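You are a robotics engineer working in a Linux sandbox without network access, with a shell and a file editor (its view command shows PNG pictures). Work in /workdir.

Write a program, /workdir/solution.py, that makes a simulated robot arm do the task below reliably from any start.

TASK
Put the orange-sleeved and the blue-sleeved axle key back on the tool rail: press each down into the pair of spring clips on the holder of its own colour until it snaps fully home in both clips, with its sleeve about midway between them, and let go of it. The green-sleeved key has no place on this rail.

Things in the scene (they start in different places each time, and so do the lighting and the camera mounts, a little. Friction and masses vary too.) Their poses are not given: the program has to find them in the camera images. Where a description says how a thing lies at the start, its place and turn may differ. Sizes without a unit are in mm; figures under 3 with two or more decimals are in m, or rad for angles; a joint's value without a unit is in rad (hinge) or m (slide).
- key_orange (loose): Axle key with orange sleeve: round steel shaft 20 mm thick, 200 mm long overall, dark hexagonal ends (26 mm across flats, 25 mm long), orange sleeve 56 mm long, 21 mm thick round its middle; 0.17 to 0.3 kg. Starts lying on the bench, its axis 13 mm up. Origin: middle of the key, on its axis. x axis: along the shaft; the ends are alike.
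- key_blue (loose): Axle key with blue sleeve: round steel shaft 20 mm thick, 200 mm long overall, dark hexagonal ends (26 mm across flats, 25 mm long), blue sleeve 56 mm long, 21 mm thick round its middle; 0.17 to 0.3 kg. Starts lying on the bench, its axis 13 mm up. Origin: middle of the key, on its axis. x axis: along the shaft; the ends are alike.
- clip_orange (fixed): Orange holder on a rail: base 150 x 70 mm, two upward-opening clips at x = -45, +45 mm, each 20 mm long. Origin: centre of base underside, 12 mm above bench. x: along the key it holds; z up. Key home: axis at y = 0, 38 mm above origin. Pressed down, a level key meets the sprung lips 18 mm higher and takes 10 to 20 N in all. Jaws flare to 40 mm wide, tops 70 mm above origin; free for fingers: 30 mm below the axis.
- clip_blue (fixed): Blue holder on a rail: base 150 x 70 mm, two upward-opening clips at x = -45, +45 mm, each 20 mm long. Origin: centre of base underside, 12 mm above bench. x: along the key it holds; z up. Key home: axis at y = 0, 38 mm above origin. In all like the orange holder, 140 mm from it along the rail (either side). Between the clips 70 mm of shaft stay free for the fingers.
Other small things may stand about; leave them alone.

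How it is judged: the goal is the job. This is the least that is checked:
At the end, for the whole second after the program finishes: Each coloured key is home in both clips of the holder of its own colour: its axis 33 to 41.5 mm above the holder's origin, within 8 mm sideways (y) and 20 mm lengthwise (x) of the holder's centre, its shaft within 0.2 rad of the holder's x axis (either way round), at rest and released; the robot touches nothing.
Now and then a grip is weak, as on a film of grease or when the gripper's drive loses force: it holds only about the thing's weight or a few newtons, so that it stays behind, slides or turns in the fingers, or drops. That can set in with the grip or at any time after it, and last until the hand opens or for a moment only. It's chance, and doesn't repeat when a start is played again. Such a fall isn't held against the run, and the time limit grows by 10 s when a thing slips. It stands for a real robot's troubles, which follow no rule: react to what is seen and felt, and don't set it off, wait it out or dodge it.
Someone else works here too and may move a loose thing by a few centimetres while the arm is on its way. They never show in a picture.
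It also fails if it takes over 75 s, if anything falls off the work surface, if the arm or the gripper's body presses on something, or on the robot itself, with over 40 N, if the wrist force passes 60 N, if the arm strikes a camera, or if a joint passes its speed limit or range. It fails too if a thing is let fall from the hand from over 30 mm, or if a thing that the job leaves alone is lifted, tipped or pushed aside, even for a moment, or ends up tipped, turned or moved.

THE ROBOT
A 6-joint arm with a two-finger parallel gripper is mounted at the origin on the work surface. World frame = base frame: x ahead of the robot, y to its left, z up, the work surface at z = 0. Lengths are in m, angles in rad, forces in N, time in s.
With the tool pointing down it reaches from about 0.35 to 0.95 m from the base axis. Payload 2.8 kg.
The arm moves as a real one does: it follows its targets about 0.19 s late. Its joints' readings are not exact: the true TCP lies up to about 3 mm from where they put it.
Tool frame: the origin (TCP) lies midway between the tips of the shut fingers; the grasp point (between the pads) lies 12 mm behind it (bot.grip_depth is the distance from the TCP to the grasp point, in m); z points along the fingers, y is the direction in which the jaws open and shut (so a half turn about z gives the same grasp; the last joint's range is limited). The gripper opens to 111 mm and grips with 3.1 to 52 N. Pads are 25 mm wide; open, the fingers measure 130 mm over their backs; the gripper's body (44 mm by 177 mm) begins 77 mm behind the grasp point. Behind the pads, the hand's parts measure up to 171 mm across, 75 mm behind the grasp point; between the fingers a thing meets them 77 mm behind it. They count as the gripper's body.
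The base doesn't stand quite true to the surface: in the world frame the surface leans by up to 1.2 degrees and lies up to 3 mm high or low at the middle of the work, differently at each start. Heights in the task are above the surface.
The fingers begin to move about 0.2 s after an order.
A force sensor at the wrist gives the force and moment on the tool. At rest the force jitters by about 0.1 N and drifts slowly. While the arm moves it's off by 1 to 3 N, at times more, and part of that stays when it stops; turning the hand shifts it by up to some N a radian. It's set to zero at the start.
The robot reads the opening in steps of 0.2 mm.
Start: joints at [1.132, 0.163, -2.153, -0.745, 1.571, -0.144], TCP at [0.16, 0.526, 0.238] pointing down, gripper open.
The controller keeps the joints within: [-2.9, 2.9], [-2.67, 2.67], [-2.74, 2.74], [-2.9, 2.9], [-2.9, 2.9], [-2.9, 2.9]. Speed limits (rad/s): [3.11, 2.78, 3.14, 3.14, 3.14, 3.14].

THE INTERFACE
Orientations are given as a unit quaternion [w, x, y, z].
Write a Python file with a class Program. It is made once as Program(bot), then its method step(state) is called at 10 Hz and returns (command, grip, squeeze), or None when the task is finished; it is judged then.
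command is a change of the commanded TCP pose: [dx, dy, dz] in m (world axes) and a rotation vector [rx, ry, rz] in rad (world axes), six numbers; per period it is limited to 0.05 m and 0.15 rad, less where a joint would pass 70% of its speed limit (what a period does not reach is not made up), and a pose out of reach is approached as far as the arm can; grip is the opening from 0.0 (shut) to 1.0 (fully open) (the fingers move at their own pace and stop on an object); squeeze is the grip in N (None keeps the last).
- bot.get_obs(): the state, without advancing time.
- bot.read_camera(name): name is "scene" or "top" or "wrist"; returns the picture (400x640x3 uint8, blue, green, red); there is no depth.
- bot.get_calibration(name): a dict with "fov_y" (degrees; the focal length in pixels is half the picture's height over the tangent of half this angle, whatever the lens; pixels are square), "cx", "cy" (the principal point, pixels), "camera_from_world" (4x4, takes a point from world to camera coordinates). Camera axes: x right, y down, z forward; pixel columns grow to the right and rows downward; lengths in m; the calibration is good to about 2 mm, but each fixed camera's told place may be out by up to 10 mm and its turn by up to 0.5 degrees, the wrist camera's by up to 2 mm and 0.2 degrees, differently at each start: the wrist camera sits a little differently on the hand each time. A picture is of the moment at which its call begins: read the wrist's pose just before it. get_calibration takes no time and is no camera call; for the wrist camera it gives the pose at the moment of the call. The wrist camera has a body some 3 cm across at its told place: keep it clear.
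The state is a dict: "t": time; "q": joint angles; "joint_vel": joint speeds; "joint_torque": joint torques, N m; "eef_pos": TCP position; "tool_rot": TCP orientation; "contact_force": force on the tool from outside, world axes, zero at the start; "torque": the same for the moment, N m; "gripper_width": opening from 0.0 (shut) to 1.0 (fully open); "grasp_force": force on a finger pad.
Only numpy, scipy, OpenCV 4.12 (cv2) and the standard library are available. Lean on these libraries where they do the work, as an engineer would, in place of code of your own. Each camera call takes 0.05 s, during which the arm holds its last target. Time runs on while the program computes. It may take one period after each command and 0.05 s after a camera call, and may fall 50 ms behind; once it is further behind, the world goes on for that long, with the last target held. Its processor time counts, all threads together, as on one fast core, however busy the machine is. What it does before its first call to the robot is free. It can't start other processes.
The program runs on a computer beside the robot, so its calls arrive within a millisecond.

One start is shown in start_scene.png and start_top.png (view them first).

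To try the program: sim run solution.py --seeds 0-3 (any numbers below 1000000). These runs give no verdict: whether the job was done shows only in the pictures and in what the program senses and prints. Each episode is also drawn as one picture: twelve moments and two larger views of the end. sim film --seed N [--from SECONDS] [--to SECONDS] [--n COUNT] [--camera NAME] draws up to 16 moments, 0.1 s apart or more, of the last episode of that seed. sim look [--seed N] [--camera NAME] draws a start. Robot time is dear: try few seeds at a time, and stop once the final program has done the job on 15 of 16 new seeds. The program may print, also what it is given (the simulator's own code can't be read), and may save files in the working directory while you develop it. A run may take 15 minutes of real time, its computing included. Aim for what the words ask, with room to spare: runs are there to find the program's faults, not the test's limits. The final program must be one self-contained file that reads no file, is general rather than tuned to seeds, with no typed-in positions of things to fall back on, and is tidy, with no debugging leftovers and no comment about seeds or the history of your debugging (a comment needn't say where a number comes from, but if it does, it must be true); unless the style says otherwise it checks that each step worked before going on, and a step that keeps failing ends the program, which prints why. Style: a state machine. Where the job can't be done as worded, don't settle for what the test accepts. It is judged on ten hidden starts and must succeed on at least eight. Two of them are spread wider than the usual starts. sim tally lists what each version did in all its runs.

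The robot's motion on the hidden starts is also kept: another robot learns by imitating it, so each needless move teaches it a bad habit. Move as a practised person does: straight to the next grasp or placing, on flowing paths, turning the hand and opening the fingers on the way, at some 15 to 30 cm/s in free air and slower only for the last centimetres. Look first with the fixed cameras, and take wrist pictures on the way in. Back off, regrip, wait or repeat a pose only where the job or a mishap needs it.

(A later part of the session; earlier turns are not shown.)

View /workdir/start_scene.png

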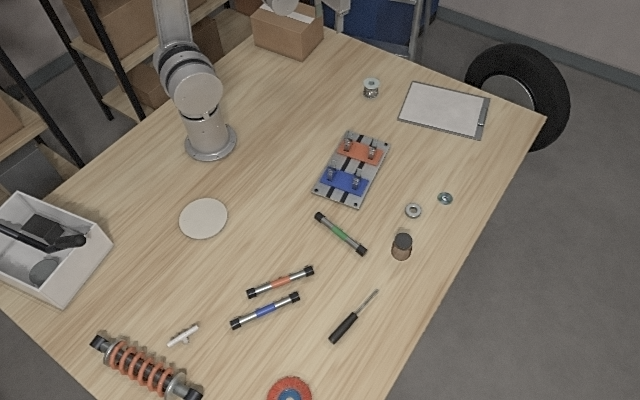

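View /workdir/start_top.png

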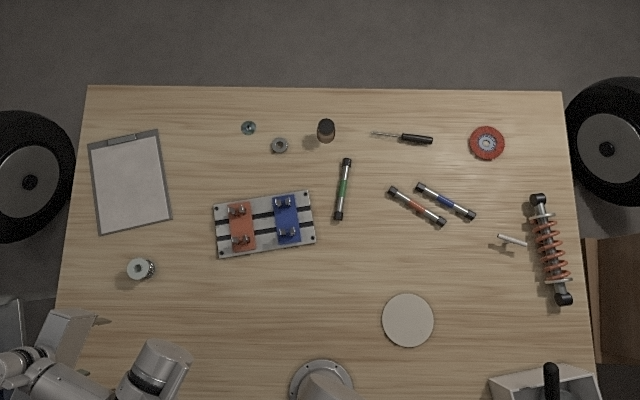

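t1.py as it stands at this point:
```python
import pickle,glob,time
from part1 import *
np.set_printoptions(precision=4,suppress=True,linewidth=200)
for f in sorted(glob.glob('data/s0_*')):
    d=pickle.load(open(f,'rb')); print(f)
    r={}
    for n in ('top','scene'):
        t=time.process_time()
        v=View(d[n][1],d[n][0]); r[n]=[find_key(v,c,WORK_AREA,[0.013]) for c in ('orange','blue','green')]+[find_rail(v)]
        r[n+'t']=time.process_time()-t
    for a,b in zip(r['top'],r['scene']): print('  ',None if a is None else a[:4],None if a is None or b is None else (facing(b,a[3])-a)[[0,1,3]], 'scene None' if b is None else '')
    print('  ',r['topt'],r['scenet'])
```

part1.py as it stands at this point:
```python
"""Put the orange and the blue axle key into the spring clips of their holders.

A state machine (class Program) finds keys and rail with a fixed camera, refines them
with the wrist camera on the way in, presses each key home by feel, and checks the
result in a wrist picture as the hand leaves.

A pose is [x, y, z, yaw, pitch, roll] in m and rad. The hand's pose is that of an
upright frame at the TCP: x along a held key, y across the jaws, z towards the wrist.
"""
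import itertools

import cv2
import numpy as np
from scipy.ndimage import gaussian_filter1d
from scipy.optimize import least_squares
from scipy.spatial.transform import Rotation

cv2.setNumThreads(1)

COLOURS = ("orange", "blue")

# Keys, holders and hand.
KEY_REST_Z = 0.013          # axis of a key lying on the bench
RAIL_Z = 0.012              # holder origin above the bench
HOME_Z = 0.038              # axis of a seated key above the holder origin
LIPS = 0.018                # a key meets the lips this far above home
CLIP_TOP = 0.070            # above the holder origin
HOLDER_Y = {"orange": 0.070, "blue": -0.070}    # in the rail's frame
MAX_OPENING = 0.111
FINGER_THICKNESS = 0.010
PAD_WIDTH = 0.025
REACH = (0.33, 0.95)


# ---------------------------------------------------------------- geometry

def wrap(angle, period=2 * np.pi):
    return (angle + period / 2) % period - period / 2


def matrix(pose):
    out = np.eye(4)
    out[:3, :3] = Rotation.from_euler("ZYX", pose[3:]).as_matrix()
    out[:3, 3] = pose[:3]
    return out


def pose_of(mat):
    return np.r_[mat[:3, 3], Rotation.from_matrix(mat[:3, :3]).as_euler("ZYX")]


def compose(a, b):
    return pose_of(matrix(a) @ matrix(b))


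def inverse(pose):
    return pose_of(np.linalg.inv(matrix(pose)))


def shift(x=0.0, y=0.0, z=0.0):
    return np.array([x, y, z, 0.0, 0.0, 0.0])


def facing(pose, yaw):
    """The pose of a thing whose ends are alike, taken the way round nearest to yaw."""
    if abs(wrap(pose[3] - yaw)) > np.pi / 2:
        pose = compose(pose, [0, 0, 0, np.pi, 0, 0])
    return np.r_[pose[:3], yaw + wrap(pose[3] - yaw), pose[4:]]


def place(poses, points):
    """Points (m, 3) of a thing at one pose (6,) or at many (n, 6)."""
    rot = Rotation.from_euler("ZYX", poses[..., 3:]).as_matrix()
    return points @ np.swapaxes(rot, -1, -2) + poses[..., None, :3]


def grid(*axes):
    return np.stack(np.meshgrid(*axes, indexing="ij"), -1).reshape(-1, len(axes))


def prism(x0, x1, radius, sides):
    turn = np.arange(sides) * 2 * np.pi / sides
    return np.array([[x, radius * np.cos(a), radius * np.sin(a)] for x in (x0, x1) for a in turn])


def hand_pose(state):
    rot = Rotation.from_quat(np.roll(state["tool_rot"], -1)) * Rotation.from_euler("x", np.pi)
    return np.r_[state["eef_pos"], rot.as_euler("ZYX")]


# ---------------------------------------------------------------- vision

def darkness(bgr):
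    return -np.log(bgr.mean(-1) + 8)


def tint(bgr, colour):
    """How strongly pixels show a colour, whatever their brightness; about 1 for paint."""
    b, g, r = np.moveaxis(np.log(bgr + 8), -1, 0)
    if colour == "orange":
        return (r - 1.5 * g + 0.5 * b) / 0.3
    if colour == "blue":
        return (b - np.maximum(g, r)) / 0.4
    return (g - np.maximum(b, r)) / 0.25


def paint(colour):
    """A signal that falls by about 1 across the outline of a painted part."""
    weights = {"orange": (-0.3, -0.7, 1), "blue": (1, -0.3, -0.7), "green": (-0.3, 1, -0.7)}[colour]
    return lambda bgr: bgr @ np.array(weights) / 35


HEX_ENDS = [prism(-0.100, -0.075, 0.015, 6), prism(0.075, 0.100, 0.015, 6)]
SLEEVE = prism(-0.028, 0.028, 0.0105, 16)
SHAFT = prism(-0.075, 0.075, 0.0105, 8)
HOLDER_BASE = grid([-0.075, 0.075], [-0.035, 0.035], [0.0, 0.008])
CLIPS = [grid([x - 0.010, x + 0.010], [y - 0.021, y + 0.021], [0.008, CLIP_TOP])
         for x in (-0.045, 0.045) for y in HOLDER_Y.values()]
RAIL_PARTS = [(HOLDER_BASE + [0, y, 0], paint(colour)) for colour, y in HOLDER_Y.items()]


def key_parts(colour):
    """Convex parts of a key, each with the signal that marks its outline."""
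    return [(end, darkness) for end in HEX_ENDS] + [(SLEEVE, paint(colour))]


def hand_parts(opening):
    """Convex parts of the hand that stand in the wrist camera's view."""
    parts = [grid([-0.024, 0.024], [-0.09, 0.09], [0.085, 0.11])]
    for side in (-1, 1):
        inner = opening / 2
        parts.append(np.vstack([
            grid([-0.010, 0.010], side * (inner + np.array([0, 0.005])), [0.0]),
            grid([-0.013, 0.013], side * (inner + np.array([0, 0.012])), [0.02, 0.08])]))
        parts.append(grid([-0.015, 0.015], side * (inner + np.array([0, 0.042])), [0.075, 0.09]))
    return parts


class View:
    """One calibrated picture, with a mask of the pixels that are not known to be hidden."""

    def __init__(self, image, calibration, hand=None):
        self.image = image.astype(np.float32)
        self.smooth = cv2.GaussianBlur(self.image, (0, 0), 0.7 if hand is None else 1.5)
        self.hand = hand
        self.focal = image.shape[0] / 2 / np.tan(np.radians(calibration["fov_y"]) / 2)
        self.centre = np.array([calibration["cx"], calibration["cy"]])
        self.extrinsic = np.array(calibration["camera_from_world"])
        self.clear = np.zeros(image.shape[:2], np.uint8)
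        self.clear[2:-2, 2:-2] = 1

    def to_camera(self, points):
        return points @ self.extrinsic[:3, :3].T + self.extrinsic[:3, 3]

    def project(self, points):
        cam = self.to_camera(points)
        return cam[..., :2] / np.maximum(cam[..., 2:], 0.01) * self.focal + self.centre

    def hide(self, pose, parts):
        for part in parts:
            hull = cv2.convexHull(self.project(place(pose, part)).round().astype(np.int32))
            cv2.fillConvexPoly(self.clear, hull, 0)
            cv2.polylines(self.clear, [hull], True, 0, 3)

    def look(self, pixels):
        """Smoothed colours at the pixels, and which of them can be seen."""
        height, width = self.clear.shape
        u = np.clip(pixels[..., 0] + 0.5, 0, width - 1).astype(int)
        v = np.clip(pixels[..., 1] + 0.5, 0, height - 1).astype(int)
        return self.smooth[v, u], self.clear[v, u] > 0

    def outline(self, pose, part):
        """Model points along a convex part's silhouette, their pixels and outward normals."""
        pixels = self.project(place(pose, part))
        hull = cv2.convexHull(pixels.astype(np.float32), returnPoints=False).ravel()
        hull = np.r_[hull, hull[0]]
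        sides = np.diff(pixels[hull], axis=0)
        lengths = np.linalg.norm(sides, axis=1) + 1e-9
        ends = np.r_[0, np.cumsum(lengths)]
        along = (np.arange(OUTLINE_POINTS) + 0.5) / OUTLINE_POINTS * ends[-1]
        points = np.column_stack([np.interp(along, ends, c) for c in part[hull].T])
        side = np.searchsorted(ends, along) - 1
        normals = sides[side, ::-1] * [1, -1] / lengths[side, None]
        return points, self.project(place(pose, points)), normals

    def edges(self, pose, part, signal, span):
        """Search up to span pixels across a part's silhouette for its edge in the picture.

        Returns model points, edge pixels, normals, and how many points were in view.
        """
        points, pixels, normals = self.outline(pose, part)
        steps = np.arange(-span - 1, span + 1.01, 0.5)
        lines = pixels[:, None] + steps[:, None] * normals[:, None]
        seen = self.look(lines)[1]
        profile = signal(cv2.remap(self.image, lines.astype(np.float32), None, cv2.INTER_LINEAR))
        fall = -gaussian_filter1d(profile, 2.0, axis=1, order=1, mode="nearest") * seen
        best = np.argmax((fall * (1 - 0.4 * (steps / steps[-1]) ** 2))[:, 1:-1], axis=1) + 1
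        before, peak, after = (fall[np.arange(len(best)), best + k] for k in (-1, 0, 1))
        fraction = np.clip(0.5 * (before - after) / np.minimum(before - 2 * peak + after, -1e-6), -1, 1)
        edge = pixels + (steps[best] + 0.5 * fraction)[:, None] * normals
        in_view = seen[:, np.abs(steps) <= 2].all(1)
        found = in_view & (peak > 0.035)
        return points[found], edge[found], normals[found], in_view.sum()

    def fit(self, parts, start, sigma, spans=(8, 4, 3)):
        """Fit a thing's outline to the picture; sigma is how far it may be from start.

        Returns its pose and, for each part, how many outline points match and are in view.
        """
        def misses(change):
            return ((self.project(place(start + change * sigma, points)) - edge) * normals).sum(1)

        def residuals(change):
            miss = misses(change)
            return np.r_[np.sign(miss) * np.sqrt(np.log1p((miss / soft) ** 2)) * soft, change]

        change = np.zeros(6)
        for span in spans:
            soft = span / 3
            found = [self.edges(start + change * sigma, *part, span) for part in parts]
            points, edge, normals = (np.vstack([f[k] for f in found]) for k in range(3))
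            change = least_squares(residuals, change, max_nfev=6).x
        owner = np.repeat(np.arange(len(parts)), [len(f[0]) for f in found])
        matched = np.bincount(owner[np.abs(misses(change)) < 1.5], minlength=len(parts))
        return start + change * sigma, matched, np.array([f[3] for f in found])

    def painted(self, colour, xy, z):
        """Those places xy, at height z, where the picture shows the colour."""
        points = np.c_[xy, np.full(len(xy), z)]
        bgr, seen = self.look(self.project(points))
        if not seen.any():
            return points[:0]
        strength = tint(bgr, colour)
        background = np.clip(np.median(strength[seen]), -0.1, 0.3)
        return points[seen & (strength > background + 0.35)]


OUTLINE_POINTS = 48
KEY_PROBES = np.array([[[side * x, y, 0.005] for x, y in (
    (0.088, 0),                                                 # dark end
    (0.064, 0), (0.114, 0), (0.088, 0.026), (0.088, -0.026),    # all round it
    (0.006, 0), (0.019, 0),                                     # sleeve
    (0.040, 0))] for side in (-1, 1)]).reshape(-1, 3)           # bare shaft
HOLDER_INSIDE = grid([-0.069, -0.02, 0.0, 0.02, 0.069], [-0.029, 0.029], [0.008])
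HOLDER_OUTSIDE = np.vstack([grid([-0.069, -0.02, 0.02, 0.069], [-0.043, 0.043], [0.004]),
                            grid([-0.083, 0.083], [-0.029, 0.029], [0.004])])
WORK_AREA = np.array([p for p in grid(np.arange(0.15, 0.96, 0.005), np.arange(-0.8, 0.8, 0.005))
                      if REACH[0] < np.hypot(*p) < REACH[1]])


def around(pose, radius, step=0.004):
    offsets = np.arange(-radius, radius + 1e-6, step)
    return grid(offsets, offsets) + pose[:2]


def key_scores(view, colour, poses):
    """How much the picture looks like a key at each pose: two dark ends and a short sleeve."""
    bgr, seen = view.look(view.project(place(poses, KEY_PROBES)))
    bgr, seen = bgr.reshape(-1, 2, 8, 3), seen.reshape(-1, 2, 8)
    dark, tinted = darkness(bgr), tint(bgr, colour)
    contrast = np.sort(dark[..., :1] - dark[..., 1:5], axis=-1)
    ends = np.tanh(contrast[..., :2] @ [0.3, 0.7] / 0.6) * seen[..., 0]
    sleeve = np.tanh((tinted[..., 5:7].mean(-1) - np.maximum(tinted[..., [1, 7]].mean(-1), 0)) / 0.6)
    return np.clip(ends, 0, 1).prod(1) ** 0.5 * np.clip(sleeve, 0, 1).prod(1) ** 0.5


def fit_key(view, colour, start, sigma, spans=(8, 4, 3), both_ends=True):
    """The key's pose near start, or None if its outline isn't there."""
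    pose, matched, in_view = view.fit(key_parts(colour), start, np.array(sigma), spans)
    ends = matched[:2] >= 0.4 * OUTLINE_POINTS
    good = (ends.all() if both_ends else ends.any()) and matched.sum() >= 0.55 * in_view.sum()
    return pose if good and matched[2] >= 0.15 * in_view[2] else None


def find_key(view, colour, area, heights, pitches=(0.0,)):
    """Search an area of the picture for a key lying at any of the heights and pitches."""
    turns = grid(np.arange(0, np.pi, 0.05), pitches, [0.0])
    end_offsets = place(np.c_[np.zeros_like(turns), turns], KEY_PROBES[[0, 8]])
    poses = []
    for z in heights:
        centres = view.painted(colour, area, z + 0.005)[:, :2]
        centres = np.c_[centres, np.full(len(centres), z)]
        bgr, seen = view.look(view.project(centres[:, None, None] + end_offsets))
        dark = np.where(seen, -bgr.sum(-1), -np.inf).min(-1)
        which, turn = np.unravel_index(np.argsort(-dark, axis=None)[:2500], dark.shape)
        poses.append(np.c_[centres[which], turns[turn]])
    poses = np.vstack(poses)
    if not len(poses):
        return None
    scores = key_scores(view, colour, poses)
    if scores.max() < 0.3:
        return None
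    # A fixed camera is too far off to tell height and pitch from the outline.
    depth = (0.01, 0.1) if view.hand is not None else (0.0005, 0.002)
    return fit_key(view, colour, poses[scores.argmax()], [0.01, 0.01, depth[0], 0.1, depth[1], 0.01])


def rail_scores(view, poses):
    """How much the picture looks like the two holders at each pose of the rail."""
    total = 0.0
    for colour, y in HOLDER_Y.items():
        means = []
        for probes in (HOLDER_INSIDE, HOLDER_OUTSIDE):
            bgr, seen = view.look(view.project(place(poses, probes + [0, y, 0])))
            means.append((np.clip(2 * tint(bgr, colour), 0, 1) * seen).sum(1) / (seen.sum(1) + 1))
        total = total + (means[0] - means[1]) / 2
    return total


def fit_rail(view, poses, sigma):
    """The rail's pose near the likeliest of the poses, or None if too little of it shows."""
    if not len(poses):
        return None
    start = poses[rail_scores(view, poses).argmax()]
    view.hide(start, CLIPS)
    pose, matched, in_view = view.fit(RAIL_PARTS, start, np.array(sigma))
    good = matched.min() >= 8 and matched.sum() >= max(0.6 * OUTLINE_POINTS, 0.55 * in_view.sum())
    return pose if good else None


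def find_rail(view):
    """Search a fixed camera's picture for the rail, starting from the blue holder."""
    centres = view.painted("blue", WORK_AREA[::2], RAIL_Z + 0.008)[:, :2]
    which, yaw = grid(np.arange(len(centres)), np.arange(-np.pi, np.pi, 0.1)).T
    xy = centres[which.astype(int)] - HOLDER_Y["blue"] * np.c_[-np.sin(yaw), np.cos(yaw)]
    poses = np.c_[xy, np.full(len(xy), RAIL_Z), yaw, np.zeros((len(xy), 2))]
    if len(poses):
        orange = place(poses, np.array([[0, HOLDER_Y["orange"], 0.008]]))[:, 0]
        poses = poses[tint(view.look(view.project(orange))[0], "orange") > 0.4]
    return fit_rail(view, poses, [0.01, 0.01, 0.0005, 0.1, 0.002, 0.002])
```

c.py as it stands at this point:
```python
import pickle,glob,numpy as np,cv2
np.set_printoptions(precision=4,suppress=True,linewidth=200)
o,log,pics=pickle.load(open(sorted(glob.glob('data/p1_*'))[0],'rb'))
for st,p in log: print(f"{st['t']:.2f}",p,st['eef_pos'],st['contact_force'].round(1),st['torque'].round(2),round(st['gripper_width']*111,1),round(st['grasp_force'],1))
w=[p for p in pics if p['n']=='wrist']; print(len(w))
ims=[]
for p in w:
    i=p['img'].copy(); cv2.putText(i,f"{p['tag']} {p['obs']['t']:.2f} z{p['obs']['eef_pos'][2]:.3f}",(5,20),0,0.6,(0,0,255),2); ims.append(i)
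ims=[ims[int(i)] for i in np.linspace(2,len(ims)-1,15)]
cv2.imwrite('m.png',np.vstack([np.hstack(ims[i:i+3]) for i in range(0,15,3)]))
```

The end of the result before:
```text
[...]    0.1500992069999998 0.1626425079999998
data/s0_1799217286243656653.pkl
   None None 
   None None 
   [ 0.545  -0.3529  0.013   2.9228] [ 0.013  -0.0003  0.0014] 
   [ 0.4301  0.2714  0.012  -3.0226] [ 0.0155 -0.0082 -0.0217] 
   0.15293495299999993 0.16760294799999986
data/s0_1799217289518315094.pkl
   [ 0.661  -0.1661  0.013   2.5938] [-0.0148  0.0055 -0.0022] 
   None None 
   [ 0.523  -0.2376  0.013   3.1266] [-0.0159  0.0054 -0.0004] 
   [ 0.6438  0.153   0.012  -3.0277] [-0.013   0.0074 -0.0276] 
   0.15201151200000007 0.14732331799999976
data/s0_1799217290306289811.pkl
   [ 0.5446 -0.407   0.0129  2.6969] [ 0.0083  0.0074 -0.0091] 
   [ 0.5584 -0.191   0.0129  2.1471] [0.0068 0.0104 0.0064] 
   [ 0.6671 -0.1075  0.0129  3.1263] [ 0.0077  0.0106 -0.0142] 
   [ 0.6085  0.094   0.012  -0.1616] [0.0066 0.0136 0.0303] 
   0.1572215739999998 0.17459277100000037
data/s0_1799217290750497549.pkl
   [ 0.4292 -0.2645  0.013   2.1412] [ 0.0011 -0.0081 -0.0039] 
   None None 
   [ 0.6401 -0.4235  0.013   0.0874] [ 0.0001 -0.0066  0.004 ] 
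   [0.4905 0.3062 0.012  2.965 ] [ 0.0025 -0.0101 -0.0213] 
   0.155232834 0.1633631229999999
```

```bash
cd /workdir; cat > t1.py <<'E'
import pickle,glob,time
import part1
from part1 import *
np.set_printoptions(precision=3,suppress=True,linewidth=200)
ks=part1.key_scores; info=[]
def k2(v,c,p):
    s=ks(v,c,p); b=s.argmax(); far=np.linalg.norm(p[:,:2]-p[b,:2],axis=1)>0.04
    info.append(f"{s.max():.2f}/{s[far].max() if far.any() else 0:.2f} {p[b,[0,1,3]]}"); return s
part1.key_scores=k2
f0=View.fit
def f2(s,*a,**k):
    r=f0(s,*a,**k); info.append(f"{r[1]}{r[2]}"); return r
View.fit=f2
for f in sorted(glob.glob('data/s0_*')):
    d=pickle.load(open(f,'rb'))
    for n in ('top','scene'):
        v=View(d[n][1],d[n][0])
        for c in ('orange','blue','green'):
            info.clear(); r=find_key(v,c,WORK_AREA,[0.013]); print(n[0],c[0],'OK  ' if r is not None else 'FAIL',*info,end=' | ')
        info.clear(); r=find_rail(v); print(r is not None,*info)
E
OMP_NUM_THREADS=1 python3 t1.py
```

```text
t o FAIL 0.70/0.68 [0.53  0.355 1.95 ] [19  8 11][48 48 48] | t b OK   0.79/0.77 [ 0.545 -0.42   1.6  ] [39 48 41][48 48 48] | t g OK   0.78/0.00 [ 0.52  -0.215  0.   ] [48 42 47][48 48 48] | True [31 31][31 32]
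s o FAIL 0.41/0.38 [0.495 0.37  0.85 ] [22 27  5][48 48 48] | s b OK   0.58/0.26 [ 0.535 -0.405  1.7  ] [44 34 42][48 48 48] | s g OK   0.49/0.00 [ 0.505 -0.21   3.   ] [45 38 39][48 48 48] | True [24 19][24 22]
t o OK   0.71/0.66 [ 0.655 -0.285  2.4  ] [40 48 38][48 48 48] | t b OK   0.83/0.73 [ 0.575 -0.035  2.1  ] [42 41 47][48 48 48] | t g OK   0.85/0.00 [ 0.44 -0.29  2.95] [42 48 48][48 48 48] | True [37 33][37 35]
s o OK   0.70/0.59 [ 0.64  -0.275  2.5  ] [46 33 37][48 48 48] | s b FAIL 0.81/0.76 [0.445 0.19  1.7  ] [26 22 30][48 48 48] | s g OK   0.84/0.00 [ 0.435 -0.285  2.9  ] [48 39 38][48 48 48] | True [17 18][18 19]
t o FAIL 0.77/0.77 [0.495 0.39  2.   ] [18 13 15][48 48 48] | t b FAIL 0.81/0.80 [0.515 0.25  1.95 ] [16 16  1][48 48 48] | t g OK   0.81/0.02 [ 0.625 -0.175  0.   ] [48 42 45][48 48 48] | True [32 30][32 30]
s o OK   0.61/0.55 [0.62  0.005 1.65 ] [48 39 37][48 48 48] | s b FAIL 0.61/0.60 [0.465 0.26  0.8  ] [15 16 18][48 48 48] | s g OK   0.69/0.02 [ 0.615 -0.175  0.15 ] [39 45 41][48 48 48] | True [19 25][19 25]
t o OK   0.71/0.62 [ 0.57  -0.335  0.8  ] [48 48 47][48 48 48] | t b OK   0.81/0.79 [ 0.51 -0.19  2.15] [40 48 43][48 48 48] | t g OK   0.84/0.00 [ 0.66  -0.155  0.15 ] [47 39 41][48 48 48] | True [25 28][25 29]
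s o OK   0.73/0.66 [ 0.585 -0.335  0.9  ] [45 47 48][48 48 48] | s b FAIL 0.75/0.72 [0.56  0.075 1.35 ] [26 23 18][48 48 48] | s g OK   0.88/0.02 [ 0.66 -0.16  0.15] [41 45 48][48 48 48] | True [26 23][26 23]
t o OK   0.75/0.73 [ 0.615 -0.17   1.75 ] [47 48 47][48 48 48] | t b OK   0.76/0.67 [0.57 0.02 2.9 ] [43 43 48][48 48 48] | t g OK   0.80/0.00 [ 0.55 -0.33  0.1 ] [48 47 46][48 48 48] | True [29 27][29 27]
s o OK   0.67/0.59 [ 0.64  -0.185  1.7  ] [47 40 37][48 48 48] | s b OK   0.75/0.60 [0.58 0.   2.8 ] [47 39 41][48 48 48] | s g OK   0.79/0.00 [ 0.56  -0.355  0.2  ] [38 48 41][48 48 48] | True [27 28][27 28]
t o OK   0.78/0.75 [ 0.535 -0.125  1.65 ] [48 48 47][48 48 48] | t b OK   0.86/0.84 [ 0.53 -0.37  2.95] [42 48 48][48 48 48] | t g OK   0.84/0.01 [0.7  0.02 0.1 ] [48 40 41][48 48 48] | True [26 26][26 26]
s o OK   0.68/0.61 [ 0.54  -0.135  1.6  ] [48 38 38][48 48 48] | s b OK   0.82/0.75 [ 0.525 -0.385  3.   ] [48 38 41][48 48 48] | s g OK   0.93/0.00 [0.705 0.015 0.1  ] [31 45 48][48 48 48] | True [26 25][26 25]
t o OK   0.76/0.67 [ 0.51  -0.235  1.3  ] [43 48 45][48 48 48] | t b OK   0.83/0.80 [ 0.42 -0.02  1.9 ] [48 48 48][48 48 48] | t g OK   0.84/0.00 [ 0.59  -0.075  2.9  ] [37 48 41][48 48 48] | True [27 24][27 24]
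s o OK   0.59/0.35 [ 0.515 -0.225  1.35 ] [48 40 39][48 48 48] | s b OK   0.73/0.73 [ 0.425 -0.01   1.9  ] [48 39 41][48 48 48] | s g OK   0.75/0.00 [ 0.575 -0.07   3.   ] [39 33 41][48 48 48] | True [24 24][24 25]
t o FAIL 0.60/0.56 [0.455 0.065 2.1  ] [ 9 17 16][48 48 48] | t b FAIL 0.79/0.72 [0.415 0.2   2.1  ] [14 11 10][48 48 48] | t g OK   0.67/0.00 [ 0.53  -0.145  0.35 ] [47 48 48][48 48 48] | True [31 30][31 31]
s o OK   0.57/0.57 [ 0.475 -0.24   0.45 ] [39 46 46][48 48 48] | s b FAIL 0.72/0.65 [0.445 0.195 1.25 ] [20  8 14][48 48 48] | s g OK   0.73/0.00 [ 0.53 -0.15  0.4 ] [45 48 48][48 48 48] | True [28 28][28 28]
t o FAIL 0.77/0.73 [0.46 0.21 2.25] [19 18 11][48 48 48] | t b FAIL 0.87/0.79 [0.4   0.335 2.25 ] [17 18 11][48 48 48] | t g OK   0.91/0.01 [ 0.545 -0.35   2.85 ] [39 45 47][48 48 48] | True [29 32][29 32]
s o OK   0.62/0.60 [0.595 0.03  0.95 ] [42 43 45][48 48 48] | s b OK   0.66/0.51 [ 0.49  -0.265  0.25 ] [39 45 42][48 48 48] | s g OK   0.69/0.01 [ 0.55  -0.355  2.85 ] [47 36 39][48 48 48] | True [26 27][27 27]
t o OK   0.79/0.73 [ 0.66  -0.165  2.55 ] [40 48 39][48 48 48] | t b FAIL 0.86/0.76 [0.655 0.22  1.1  ] [18 19 21][48 48 48] | t g OK   0.88/0.00 [ 0.53  -0.235  3.05 ] [42 48 46][48 48 48] | True [30 32][31 32]
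s o OK   0.71/0.51 [ 0.645 -0.17   2.6  ] [48 38 39][48 48 48] | s b OK   0.82/0.44 [ 0.47 -0.42  0.6 ] [38 48 48][48 48 48] | s g OK   0.88/0.00 [ 0.51 -0.24  3.1 ] [43 39 41][48 48 48] | True [28 26][28 28]
t o OK   0.74/0.64 [ 0.55  -0.405  2.65 ] [41 48 38][48 48 48] | t b OK   0.66/0.66 [ 0.56  -0.195  2.05 ] [41 48 48][48 48 48] | t g OK   0.76/0.00 [ 0.665 -0.105  3.05 ] [43 48 43][48 48 48] | True [27 27][27 27]
s o OK   0.52/0.46 [ 0.55 -0.4   2.75] [46 38 38][48 48 48] | s b OK   0.48/0.39 [ 0.57  -0.185  2.05 ] [45 32 42][48 48 48] | s g OK   0.56/0.00 [ 0.675 -0.105  3.1  ] [44 26 40][48 48 48] | True [23 23][24 24]
t o OK   0.76/0.71 [ 0.435 -0.26   2.15 ] [36 48 43][48 48 48] | t b FAIL 0.82/0.81 [0.48  0.375 1.95 ] [20 10 10][48 48 48] | t g OK   0.90/0.01 [ 0.645 -0.42   0.15 ] [48 40 46][48 48 48] | True [27 28][27 28]
s o OK   0.75/0.72 [ 0.44 -0.27  2.15] [48 39 38][48 48 48] | s b OK   0.82/0.78 [ 0.645 -0.105  1.3  ] [48 39 41][48 48 48] | s g OK   0.80/0.00 [ 0.65  -0.435  0.15 ] [39 48 41][48 48 48] | True [22 23][23 23]
```

```bash
cd /workdir; python3 - <<'E'
s=open('part1.py').read()
a=s.index('KEY_PROBES = '); b=s.index('HOLDER_INSIDE =')
s=s[:a]+'''KEY_PROBES = np.array([[[side * x, y, 0.005] for x, y in (
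    (0.088, 0), (0.082, 0.006), (0.082, -0.006), (0.094, 0.006), (0.094, -0.006),   # dark end
    (0.064, 0), (0.114, 0), (0.088, 0.026), (0.088, -0.026),                        # all round it
    (0.006, 0), (0.019, 0),                                                         # sleeve
    (0.040, 0),                                                                     # bare shaft
    (0.012, 0.022), (0.012, -0.022))] for side in (-1, 1)])                         # by the sleeve
'''+s[b:]
a=s.index('def key_scores'); b=s.index('def fit_key')
s=s[:a]+'''def key_scores(view, colour, poses):
    """How much the picture looks like a key at each pose: two dark ends and a short sleeve."""
    bgr, seen = view.look(view.project(place(poses, KEY_PROBES.reshape(-1, 3))))
    shape = (len(poses), *KEY_PROBES.shape[:2])
    dark, tinted = darkness(bgr).reshape(shape), tint(bgr, colour).reshape(shape)
    end = (dark[..., :5].mean(-1) + dark[..., :5].min(-1)) / 2
    contrast = np.sort(end[..., None] - dark[..., 5:9], axis=-1)[..., :2] @ [0.3, 0.7]
    ends = np.tanh(contrast / 0.6) * seen.reshape(shape)[..., 0]
    sleeve = tinted[..., 9:11].mean(-1)
    short = np.tanh((sleeve - np.maximum(tinted[..., [5, 11]].mean(-1), 0)) / 0.6)
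    narrow = np.clip(sleeve - tinted[..., 12:].mean(-1), 0, 0.6).mean(1)
    return np.sqrt(np.clip(ends, 0, 1).prod(1) * np.clip(short, 0, 1).prod(1)) * (0.7 + narrow / 2)


'''+s[b:]
a=s.index('def find_key'); b=s.index('def rail_scores')
s=s[:a]+'''def find_key(view, colour, area, heights, pitches=(0.0,)):
    """Search an area of the picture for a key lying at any of the heights and pitches."""
    turns = grid(np.arange(0, np.pi, 0.05), pitches, [0.0])
    end_offsets = place(np.c_[np.zeros_like(turns), turns], KEY_PROBES[:, 0])
    poses = []
    for z in heights:
        centres = view.painted(colour, area, z + 0.005) - [0, 0, 0.005]
        bgr, seen = view.look(view.project(centres[:, None, None] + end_offsets))
        brightness = np.where(seen, bgr @ np.ones(3, np.float32), np.inf).max(-1)
        darkest = np.argpartition(brightness, 6, axis=1)[:, :6]
        poses.append(np.c_[np.repeat(centres, 6, axis=0), turns[darkest.ravel()]])
    poses = np.vstack(poses)
    if not len(poses):
        return None
    scores = key_scores(view, colour, poses)
    # A fixed camera is too far off to tell height and pitch from the outline.
    height, pitch = (0.01, 0.1) if view.hand is not None else (0.0005, 0.002)
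    for _ in range(3):
        if scores.max() < 0.2:
            break
        start = poses[scores.argmax()]
        pose = fit_key(view, colour, start, [0.01, 0.01, height, 0.1, pitch, 0.01])
        if pose is not None:
            return pose
        scores[np.linalg.norm(poses[:, :3] - start[:3], axis=1) < 0.015] = 0
    return None


'''+s[b:]
s=s.replace("    def fit(self, parts, start, sigma, spans=(8, 4, 3)):","    def fit(self, parts, start, sigma):")
s=s.replace("for span in spans:","for span in (4, 3, 2) if self.hand is None else (10, 5, 3):")
s=s.replace("sigma, spans=(8, 4, 3), both_ends","sigma, both_ends").replace("np.array(sigma), spans)","np.array(sigma))")
open('part1.py','w').write(s)
E
OMP_NUM_THREADS=1 python3 t1.py | sed 's/\[48 48 48\]//g'
cat > t2.py <<'E'
import pickle,glob,time
from part1 import *
np.set_printoptions(precision=4,suppress=True,linewidth=200)
f0=View.fit; last=[]
def f2(s,*a,**k):
    r=f0(s,*a,**k); last[:]=[f"{r[1]}{r[2]}"]; return r
View.fit=f2
def draw(im,v,pose,parts,col):
    for p,_ in parts:
        for q in v.outline(pose,p)[1]: cv2.circle(im,tuple((q*16).round().astype(int)),12,col,-1,cv2.LINE_AA,4)
ims=[]
for f in sorted(glob.glob('data/p1_*')):
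    o,log,pics=pickle.load(open(f,'rb'))
    v=View(pics[0]['img'],pics[0]['cal']); key=find_key(v,'orange',WORK_AREA,[0.013]); rail=find_rail(v); print(key,rail); held=None; wide=True
    for p in pics:
        if p['n']!='wrist': continue
        t=time.process_time(); last[:]=[]
        h=hand_pose(p['obs']); v=View(p['img'],p['cal'],h); v.hide(h,hand_parts(p['obs']['gripper_width']*.111)); im=p['img'].copy(); ok=False
        if p['obs']['grasp_force']<5:
            k=find_key(v,'orange',around(key,0.06),[key[2]]); w='find'
            if k is None: k=fit_key(v,'orange',key,[.003,.003,.002,.03,.01,.01],False); w='fit '
            if k is not None: key=facing(k,key[3]); draw(im,v,key,key_parts('orange'),(0,255,0)); ok=True
            print(f"{p['obs']['t']:.2f}",h[2].round(3),w,key if ok else None,*last,round(time.process_time()-t,3))
        else:
            if held is None: held=compose(inverse(h),facing(key,h[3])); print('held',held)
            k=fit_key(v,'orange',compose(h,held),[.005,.005,.003,.03,.1,.01],False); l=last[0]
            kk=compose(h,held) if k is None else k
            draw(im,v,kk,key_parts('orange'),(0,255,0))
            v.hide(kk,HEX_ENDS+[SHAFT])
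            xy=around(rail,0.024 if wide else 0.004); r=fit_rail(v,np.c_[xy,np.tile(rail[2:],(len(xy),1))],[.005,.005,.005,.03,.01,.01])
            if r is not None: rail=r; wide=False; draw(im,v,r,RAIL_PARTS,(0,255,255)); ok=True
            print(f"{p['obs']['t']:.2f}",h[2].round(3),None if k is None else compose(inverse(h),k),l,r,*last,round(time.process_time()-t,3))
        im[v.clear==0]=im[v.clear==0]*0.7+np.array([0,0,50])
        if ok: ims.append(im)
ims=[ims[int(i)] for i in np.linspace(0,len(ims)-1,12)]
cv2.imwrite('m.png',np.vstack([np.hstack(ims[i:i+3]) for i in range(0,12,3)]))
E
OMP_NUM_THREADS=1 python3 t2.py
```

View /workdir/m.png

```text
t o OK   0.67/0.24 [ 0.47  -0.055  2.4  ] [40 48 48] | t b OK   0.77/0.28 [ 0.545 -0.42   1.7  ] [40 48 46] | t g OK   0.77/0.00 [ 0.525 -0.215  3.1  ] [42 48 48] | True [32 32][32 32]
s o FAIL 0.12/0.11 [0.495 0.365 0.75 ] | s b OK   0.54/0.10 [ 0.535 -0.415  1.65 ] [44 37 43] | s g OK   0.46/0.00 [ 0.51 -0.21  3.1 ] [45 37 39] | True [24 21][24 22]
t o OK   0.69/0.26 [ 0.655 -0.285  2.45 ] [41 48 39] | t b OK   0.82/0.33 [ 0.575 -0.04   2.05 ] [42 44 48] | t g OK   0.80/0.00 [ 0.445 -0.29   3.   ] [40 48 48] | True [37 35][37 35]
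s o OK   0.66/0.20 [ 0.64  -0.275  2.45 ] [48 37 37] | s b OK   0.60/0.31 [ 0.56  -0.025  2.05 ] [48 40 42] | s g OK   0.82/0.00 [ 0.435 -0.28   2.95 ] [48 40 38] | True [18 19][19 19]
t o OK   0.63/0.22 [ 0.615 -0.005  1.55 ] [48 48 45] | t b OK   0.76/0.30 [ 0.56  -0.255  0.3  ] [48 47 48] | t g OK   0.78/0.00 [ 0.62  -0.175  0.1  ] [48 42 46] | True [32 30][32 30]
s o OK   0.57/0.21 [0.615 0.005 1.6  ] [48 39 37] | s b OK   0.55/0.21 [ 0.555 -0.26   0.35 ] [33 46 47] | s g OK   0.64/0.00 [ 0.62 -0.17  0.1 ] [39 45 45] | True [18 25][18 25]
t o OK   0.67/0.19 [ 0.57  -0.335  0.9  ] [48 48 47] | t b OK   0.74/0.27 [ 0.51 -0.19  2.25] [41 48 48] | t g OK   0.69/0.00 [ 0.66  -0.155  0.15 ] [47 39 43] | True [25 29][25 29]
s o OK   0.56/0.17 [ 0.575 -0.335  0.95 ] [45 47 48] | s b OK   0.64/0.29 [ 0.51  -0.185  2.2  ] [46 38 42] | s g OK   0.75/0.00 [ 0.655 -0.155  0.1  ] [42 44 48] | True [26 23][26 23]
t o OK   0.71/0.26 [ 0.615 -0.17   1.7  ] [47 48 48] | t b OK   0.70/0.23 [0.57 0.02 2.85] [43 43 48] | t g OK   0.75/0.00 [ 0.545 -0.33   0.2  ] [48 47 48] | True [28 27][28 27]
s o OK   0.43/0.18 [ 0.63 -0.19  1.7 ] [46 40 37] | s b OK   0.52/0.25 [0.575 0.01  2.8  ] [47 41 41] | s g OK   0.55/0.00 [ 0.565 -0.355  0.2  ] [38 48 46] | True [27 28][27 28]
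t o OK   0.78/0.30 [ 0.535 -0.125  1.65 ]  | t b OK   0.84/0.29 [ 0.525 -0.37   3.05 ] [43 48 48] | t g OK   0.79/0.00 [0.705 0.025 0.15 ] [48 41 41] | True [26 26][26 26]
s o OK   0.62/0.21 [ 0.54  -0.135  1.6  ] [48 38 38] | s b OK   0.79/0.34 [ 0.53  -0.385  3.05 ] [48 38 42] | s g OK   0.68/0.00 [0.7  0.01 0.1 ] [32 46 48] | True [25 25][25 25]
t o OK   0.70/0.25 [ 0.51  -0.235  1.3  ] [43 48 45] | t b OK   0.72/0.31 [ 0.42  -0.025  1.85 ] [46 48 48] | t g OK   0.75/0.00 [ 0.59  -0.075  3.   ] [37 48 46] | True [27 24][27 24]
s o OK   0.50/0.14 [ 0.515 -0.23   1.35 ] [48 40 42] | s b OK   0.72/0.33 [ 0.42 -0.01  1.85] [48 39 41] | s g OK   0.69/0.00 [ 0.575 -0.07   2.95 ] [43 35 43] | True [24 26][24 26]
t o OK   0.44/0.12 [ 0.465 -0.235  0.45 ] [46 45 47] | t b OK   0.63/0.22 [0.685 0.    2.55 ] [41 48 48] | t g OK   0.62/0.00 [ 0.525 -0.15   0.4  ] [47 48 48] | True [31 32][31 32]
s o OK   0.43/0.14 [ 0.475 -0.24   0.45 ] [37 47 46] | s b OK   0.57/0.21 [0.685 0.01  2.55 ] [48 38 42] | s g OK   0.59/0.00 [ 0.53  -0.145  0.45 ] [44 48 48] | True [28 28][28 28]
t o OK   0.66/0.20 [0.575 0.04  1.   ] [48 44 47] | t b OK   0.78/0.24 [ 0.475 -0.26   0.3  ] [47 46 48] | t g OK   0.88/0.00 [ 0.545 -0.35   2.9  ] [39 45 48] | True [29 32][29 32]
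s o OK   0.54/0.19 [0.59  0.035 0.95 ] [43 43 46] | s b OK   0.57/0.20 [ 0.485 -0.265  0.3  ] [38 45 45] | s g OK   0.57/0.00 [ 0.56 -0.35  2.95] [48 37 39] | True [26 27][27 27]
t o OK   0.78/0.26 [ 0.66 -0.17  2.6 ] [41 48 42] | t b OK   0.72/0.36 [ 0.485 -0.425  0.7  ] [45 48 48] | t g OK   0.85/0.00 [ 0.525 -0.235  0.   ] [48 42 48] | True [31 32][31 32]
s o OK   0.56/0.23 [ 0.645 -0.165  2.65 ] [48 38 39] | s b OK   0.76/0.12 [ 0.475 -0.42   0.65 ] [37 48 48] | s g OK   0.77/0.00 [ 0.51 -0.24  3.1 ] [44 39 41] | True [28 26][28 28]
t o OK   0.69/0.18 [ 0.545 -0.405  2.7  ] [41 48 43] | t b OK   0.66/0.22 [ 0.56  -0.195  2.15 ] [41 48 48] | t g OK   0.69/0.00 [ 0.67 -0.11  0.  ] [48 43 48] | True [26 27][26 27]
s o OK   0.46/0.15 [ 0.555 -0.4    2.65 ] [46 39 38] | s b FAIL 0.14/0.12 [0.665 0.02  1.05 ] | s g OK   0.38/0.00 [ 0.675 -0.1    0.05 ] [27 46 44] | True [24 24][24 24]
t o OK   0.74/0.30 [ 0.43  -0.265  2.1  ] [36 48 46] | t b OK   0.72/0.28 [ 0.635 -0.095  1.3  ] [48 47 48] | t g OK   0.87/0.00 [ 0.645 -0.42   0.1  ] [48 38 48] | True [27 28][27 28]
s o OK   0.63/0.26 [ 0.435 -0.27   2.15 ] [48 39 38] | s b OK   0.76/0.27 [ 0.64  -0.105  1.3  ] [48 40 42] | s g OK   0.71/0.00 [ 0.645 -0.43   0.05 ] [39 48 46] | True [23 23][23 23]
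[ 0.4682 -0.0514  0.013   2.3936  0.0001  0.0004] [ 0.5352  0.2887  0.012  -0.2079 -0.      0.0002]
0.30 0.238 fit  None [0 0 0][0 0 0] 0.011
0.65 0.235 fit  None [0 0 0][0 0 0] 0.01
1.00 0.229 fit  None [0 0 0][0 0 0] 0.009
1.35 0.22 fit  None [0 0 0][0 0 0] 0.009
1.70 0.207 fit  [ 0.4621 -0.0569  0.014   2.4326 -0.0006  0.0042] [ 0 25  0][ 0 32  0] 0.017
2.05 0.194 fit  [ 0.4607 -0.0574  0.0126  2.4264  0.0052  0.0046] [ 0 48  0][ 0 48  0] 0.018
2.40 0.183 fit  [ 0.4584 -0.0585  0.0114  2.404   0.006   0.0001] [ 0 48 31][ 0 48 40] 0.022
2.75 0.168 fit  [ 0.4584 -0.0571  0.0111  2.4074  0.0125 -0.0061] [ 4 44 40][11 48 48] 0.022
3.10 0.153 fit  [ 0.458  -0.0546  0.0132  2.4054  0.009  -0.0074] [ 2 36 48][13 48 48] 0.023
3.45 0.142 find [ 0.4581 -0.0538  0.0144  2.3985  0.0005 -0.0074] [38 36 48][48 48 48] 0.023
3.80 0.134 find [ 0.4585 -0.0536  0.0142  2.3975 -0.0159 -0.0035] [40 37 41][48 48 48] 0.026
4.25 0.13 find [ 0.4584 -0.0532  0.0117  2.3961 -0.0514 -0.0014] [44 34 37][48 48 48] 0.027
4.60 0.114 fit  [ 0.4583 -0.0531  0.0123  2.3949 -0.0578 -0.0033] [45 21 39][48 31 48] 0.044
4.95 0.078 fit  [ 0.4582 -0.053   0.0135  2.3941 -0.0649 -0.0051] [44  0 39][48  7 48] 0.027
5.70 0.051 fit  [ 0.4582 -0.0531  0.0138  2.3935 -0.0707 -0.0066] [40  0 39][48  0 48] 0.025
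6.05 0.05 fit  [ 0.4582 -0.0531  0.014   2.3948 -0.0718 -0.0081] [43  0 39][48  0 48] 0.028
6.40 0.035 fit  [ 0.4583 -0.0531  0.0144  2.3939 -0.0761 -0.0095] [44  0 39][48  0 48] 0.026
held [-0.007  -0.007   0.0034 -0.021   0.0792  0.0093]
8.25 0.011 None [ 0 15 10][ 0 48 28] None [0 0][0 0] 0.028
8.50 0.012 None [ 0 16  9][ 0 48 25] None [0 0][0 0] 0.026
9.05 0.119 None [ 0 19 12][ 0 48 28] None [ 0 12][ 0 12] 0.037
9.40 0.118 None [ 0 21 11][ 0 48 27] None [ 0 13][ 0 18] 0.037
9.75 0.125 None [ 0 20 12][ 0 48 28] None [ 6 21][ 6 27] 0.034
10.10 0.128 None [ 0 25 10][ 0 48 27] [ 0.5245  0.2849  0.0173 -0.2012 -0.0015  0.0007] [26 19][26 27] 0.034
10.45 0.131 None [ 0 26 11][ 0 48 26] None [36  5][36 11] 0.029
10.80 0.133 None [ 0 27  9][ 0 48 26] [ 0.524   0.2831  0.0167 -0.1992 -0.0027  0.0027] [28 27][28 28] 0.03
11.15 0.132 None [ 0 28 11][ 0 48 27] [ 0.5235  0.282   0.0171 -0.198  -0.0015  0.0228] [11 36][13 36] 0.032
11.50 0.13 None [ 0 27  8][ 0 48 26] [ 0.5231  0.2824  0.0174 -0.1921 -0.0016  0.0237] [20 30][22 36] 0.03
11.85 0.116 None [ 0 26  9][ 0 48 26] [ 0.5231  0.2824  0.0176 -0.1928 -0.0018  0.0249] [19 31][21 36] 0.032
12.60 0.096 None [ 0 26 10][ 0 48 26] [ 0.523   0.2824  0.0178 -0.1949 -0.0015  0.0257] [19 31][21 36] 0.037
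[ 0.6161 -0.1702  0.013   1.6639  0.      0.0009] [ 0.6148  0.2616  0.012   0.1673 -0.      0.    ]
0.30 0.238 fit  None [0 0 0][0 0 0] 0.009
0.65 0.237 fit  None [0 0 0][0 0 0] 0.012
1.00 0.233 fit  None [0 0 0][0 0 0] 0.009
1.35 0.226 fit  None [0 0 0][0 0 0] 0.01
1.70 0.218 fit  None [0 0 0][0 0 0] 0.009
2.05 0.209 fit  None [0 0 0][0 0 0] 0.009
2.40 0.2 fit  None [0 0 0][0 0 0] 0.012
2.75 0.19 fit  None [0 0 0][0 0 0] 0.009
3.10 0.175 fit  None [0 0 0][0 0 0] 0.01
3.45 0.165 fit  None [0 0 0][0 2 0] 0.01
3.80 0.156 fit  None [0 6 0][ 0 48 13] 0.016
4.15 0.148 fit  None [ 0  3 22][ 0 48 48] 0.026
4.50 0.141 fit  None [12  8 26][48 44 48] 0.041
4.85 0.134 find [ 0.6251 -0.1864  0.01    1.662   0.002   0.0019] [37 35 41][48 48 48] 0.026
5.30 0.13 find [ 0.6253 -0.1865  0.0098  1.66    0.0031  0.0015] [40 31 41][48 48 48] 0.026
5.65 0.113 find [ 0.6252 -0.1864  0.0097  1.6615 -0.0024  0.0012] [42 33 41][48 48 48] 0.022
6.00 0.076 fit  [ 0.6251 -0.1862  0.01    1.663  -0.0027  0.0031] [37 15 41][48 35 48] 0.047
6.75 0.051 fit  [ 0.6252 -0.1861  0.0105  1.6628 -0.0111  0.0058] [37  8 41][48 21 48] 0.034
7.10 0.05 fit  [ 0.6252 -0.1862  0.0106  1.6633 -0.0199  0.0085] [37  8 40][48 21 48] 0.034
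7.45 0.035 fit  [ 0.6252 -0.1863  0.0105  1.6647 -0.0237  0.0112] [36  2 40][48 12 48] 0.02
held [ 0.0172  0.0083 -0.0006  0.0019  0.0262 -0.0125]
9.30 0.011 [ 0.0175  0.002   0.0003  0.0087  0.0415 -0.0126] [ 0 32 23][ 0 48 31] None [0 0][0 0] 0.023
9.55 0.012 [ 0.0171  0.0019 -0.0001  0.0108  0.0186 -0.0128] [ 0 26 23][ 0 48 31] None [0 0][0 0] 0.023
10.10 0.118 [ 0.017   0.0018 -0.0002  0.0098  0.0109 -0.0135] [ 0 44 23][ 0 48 31] None [0 0][0 0] 0.023
10.45 0.119 [ 0.0168  0.0018 -0.0002  0.0108 -0.004  -0.0135] [ 0 32 23][ 0 48 31] None [0 0][0 0] 0.022
10.80 0.121 [ 0.017   0.0019 -0.0002  0.0084  0.0136 -0.014 ] [ 0 43 22][ 0 48 31] None [0 0][0 0] 0.022
11.15 0.123 [ 0.0173  0.0021  0.      0.0058  0.0341 -0.0133] [ 0 39 20][ 0 48 31] None [ 0 10][ 0 10] 0.029
11.50 0.124 [ 0.0174  0.0023  0.0001  0.0042  0.0394 -0.0131] [ 0 39 19][ 0 48 32] [0.622  0.2474 0.0142 0.1727 0.0012 0.0067] [12 19][12 27] 0.03
11.85 0.132 [ 0.0174  0.0021  0.0002  0.0058  0.039  -0.0127] [ 0 38 25][ 0 48 32] [0.6229 0.248  0.0082 0.1722 0.0045 0.0052] [21 26][37 26] 0.029
12.20 0.133 [ 0.0174  0.0021 -0.0001  0.0055  0.0415 -0.0132] [ 0 37 25][ 0 48 32] [0.6223 0.2473 0.009  0.1739 0.0073 0.0006] [31 29][31 29] 0.029
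12.55 0.132 None [ 0 17 10][ 8 48 30] [0.6219 0.2464 0.0096 0.1736 0.0088 0.012 ] [24 36][28 37] 0.029
13.00 0.13 None [ 0 20 15][ 0 48 31] [0.6216 0.2471 0.0105 0.1743 0.0133 0.0129] [20 24][21 37] 0.029
13.35 0.116 None [ 0 24 14][ 0 48 31] [0.6216 0.2471 0.0107 0.1742 0.0147 0.0133] [19 21][20 37] 0.029
14.10 0.096 None [ 0 23 13][ 0 48 30] [0.6215 0.2473 0.0109 0.1742 0.0144 0.0133] [17 21][18 37] 0.03
```

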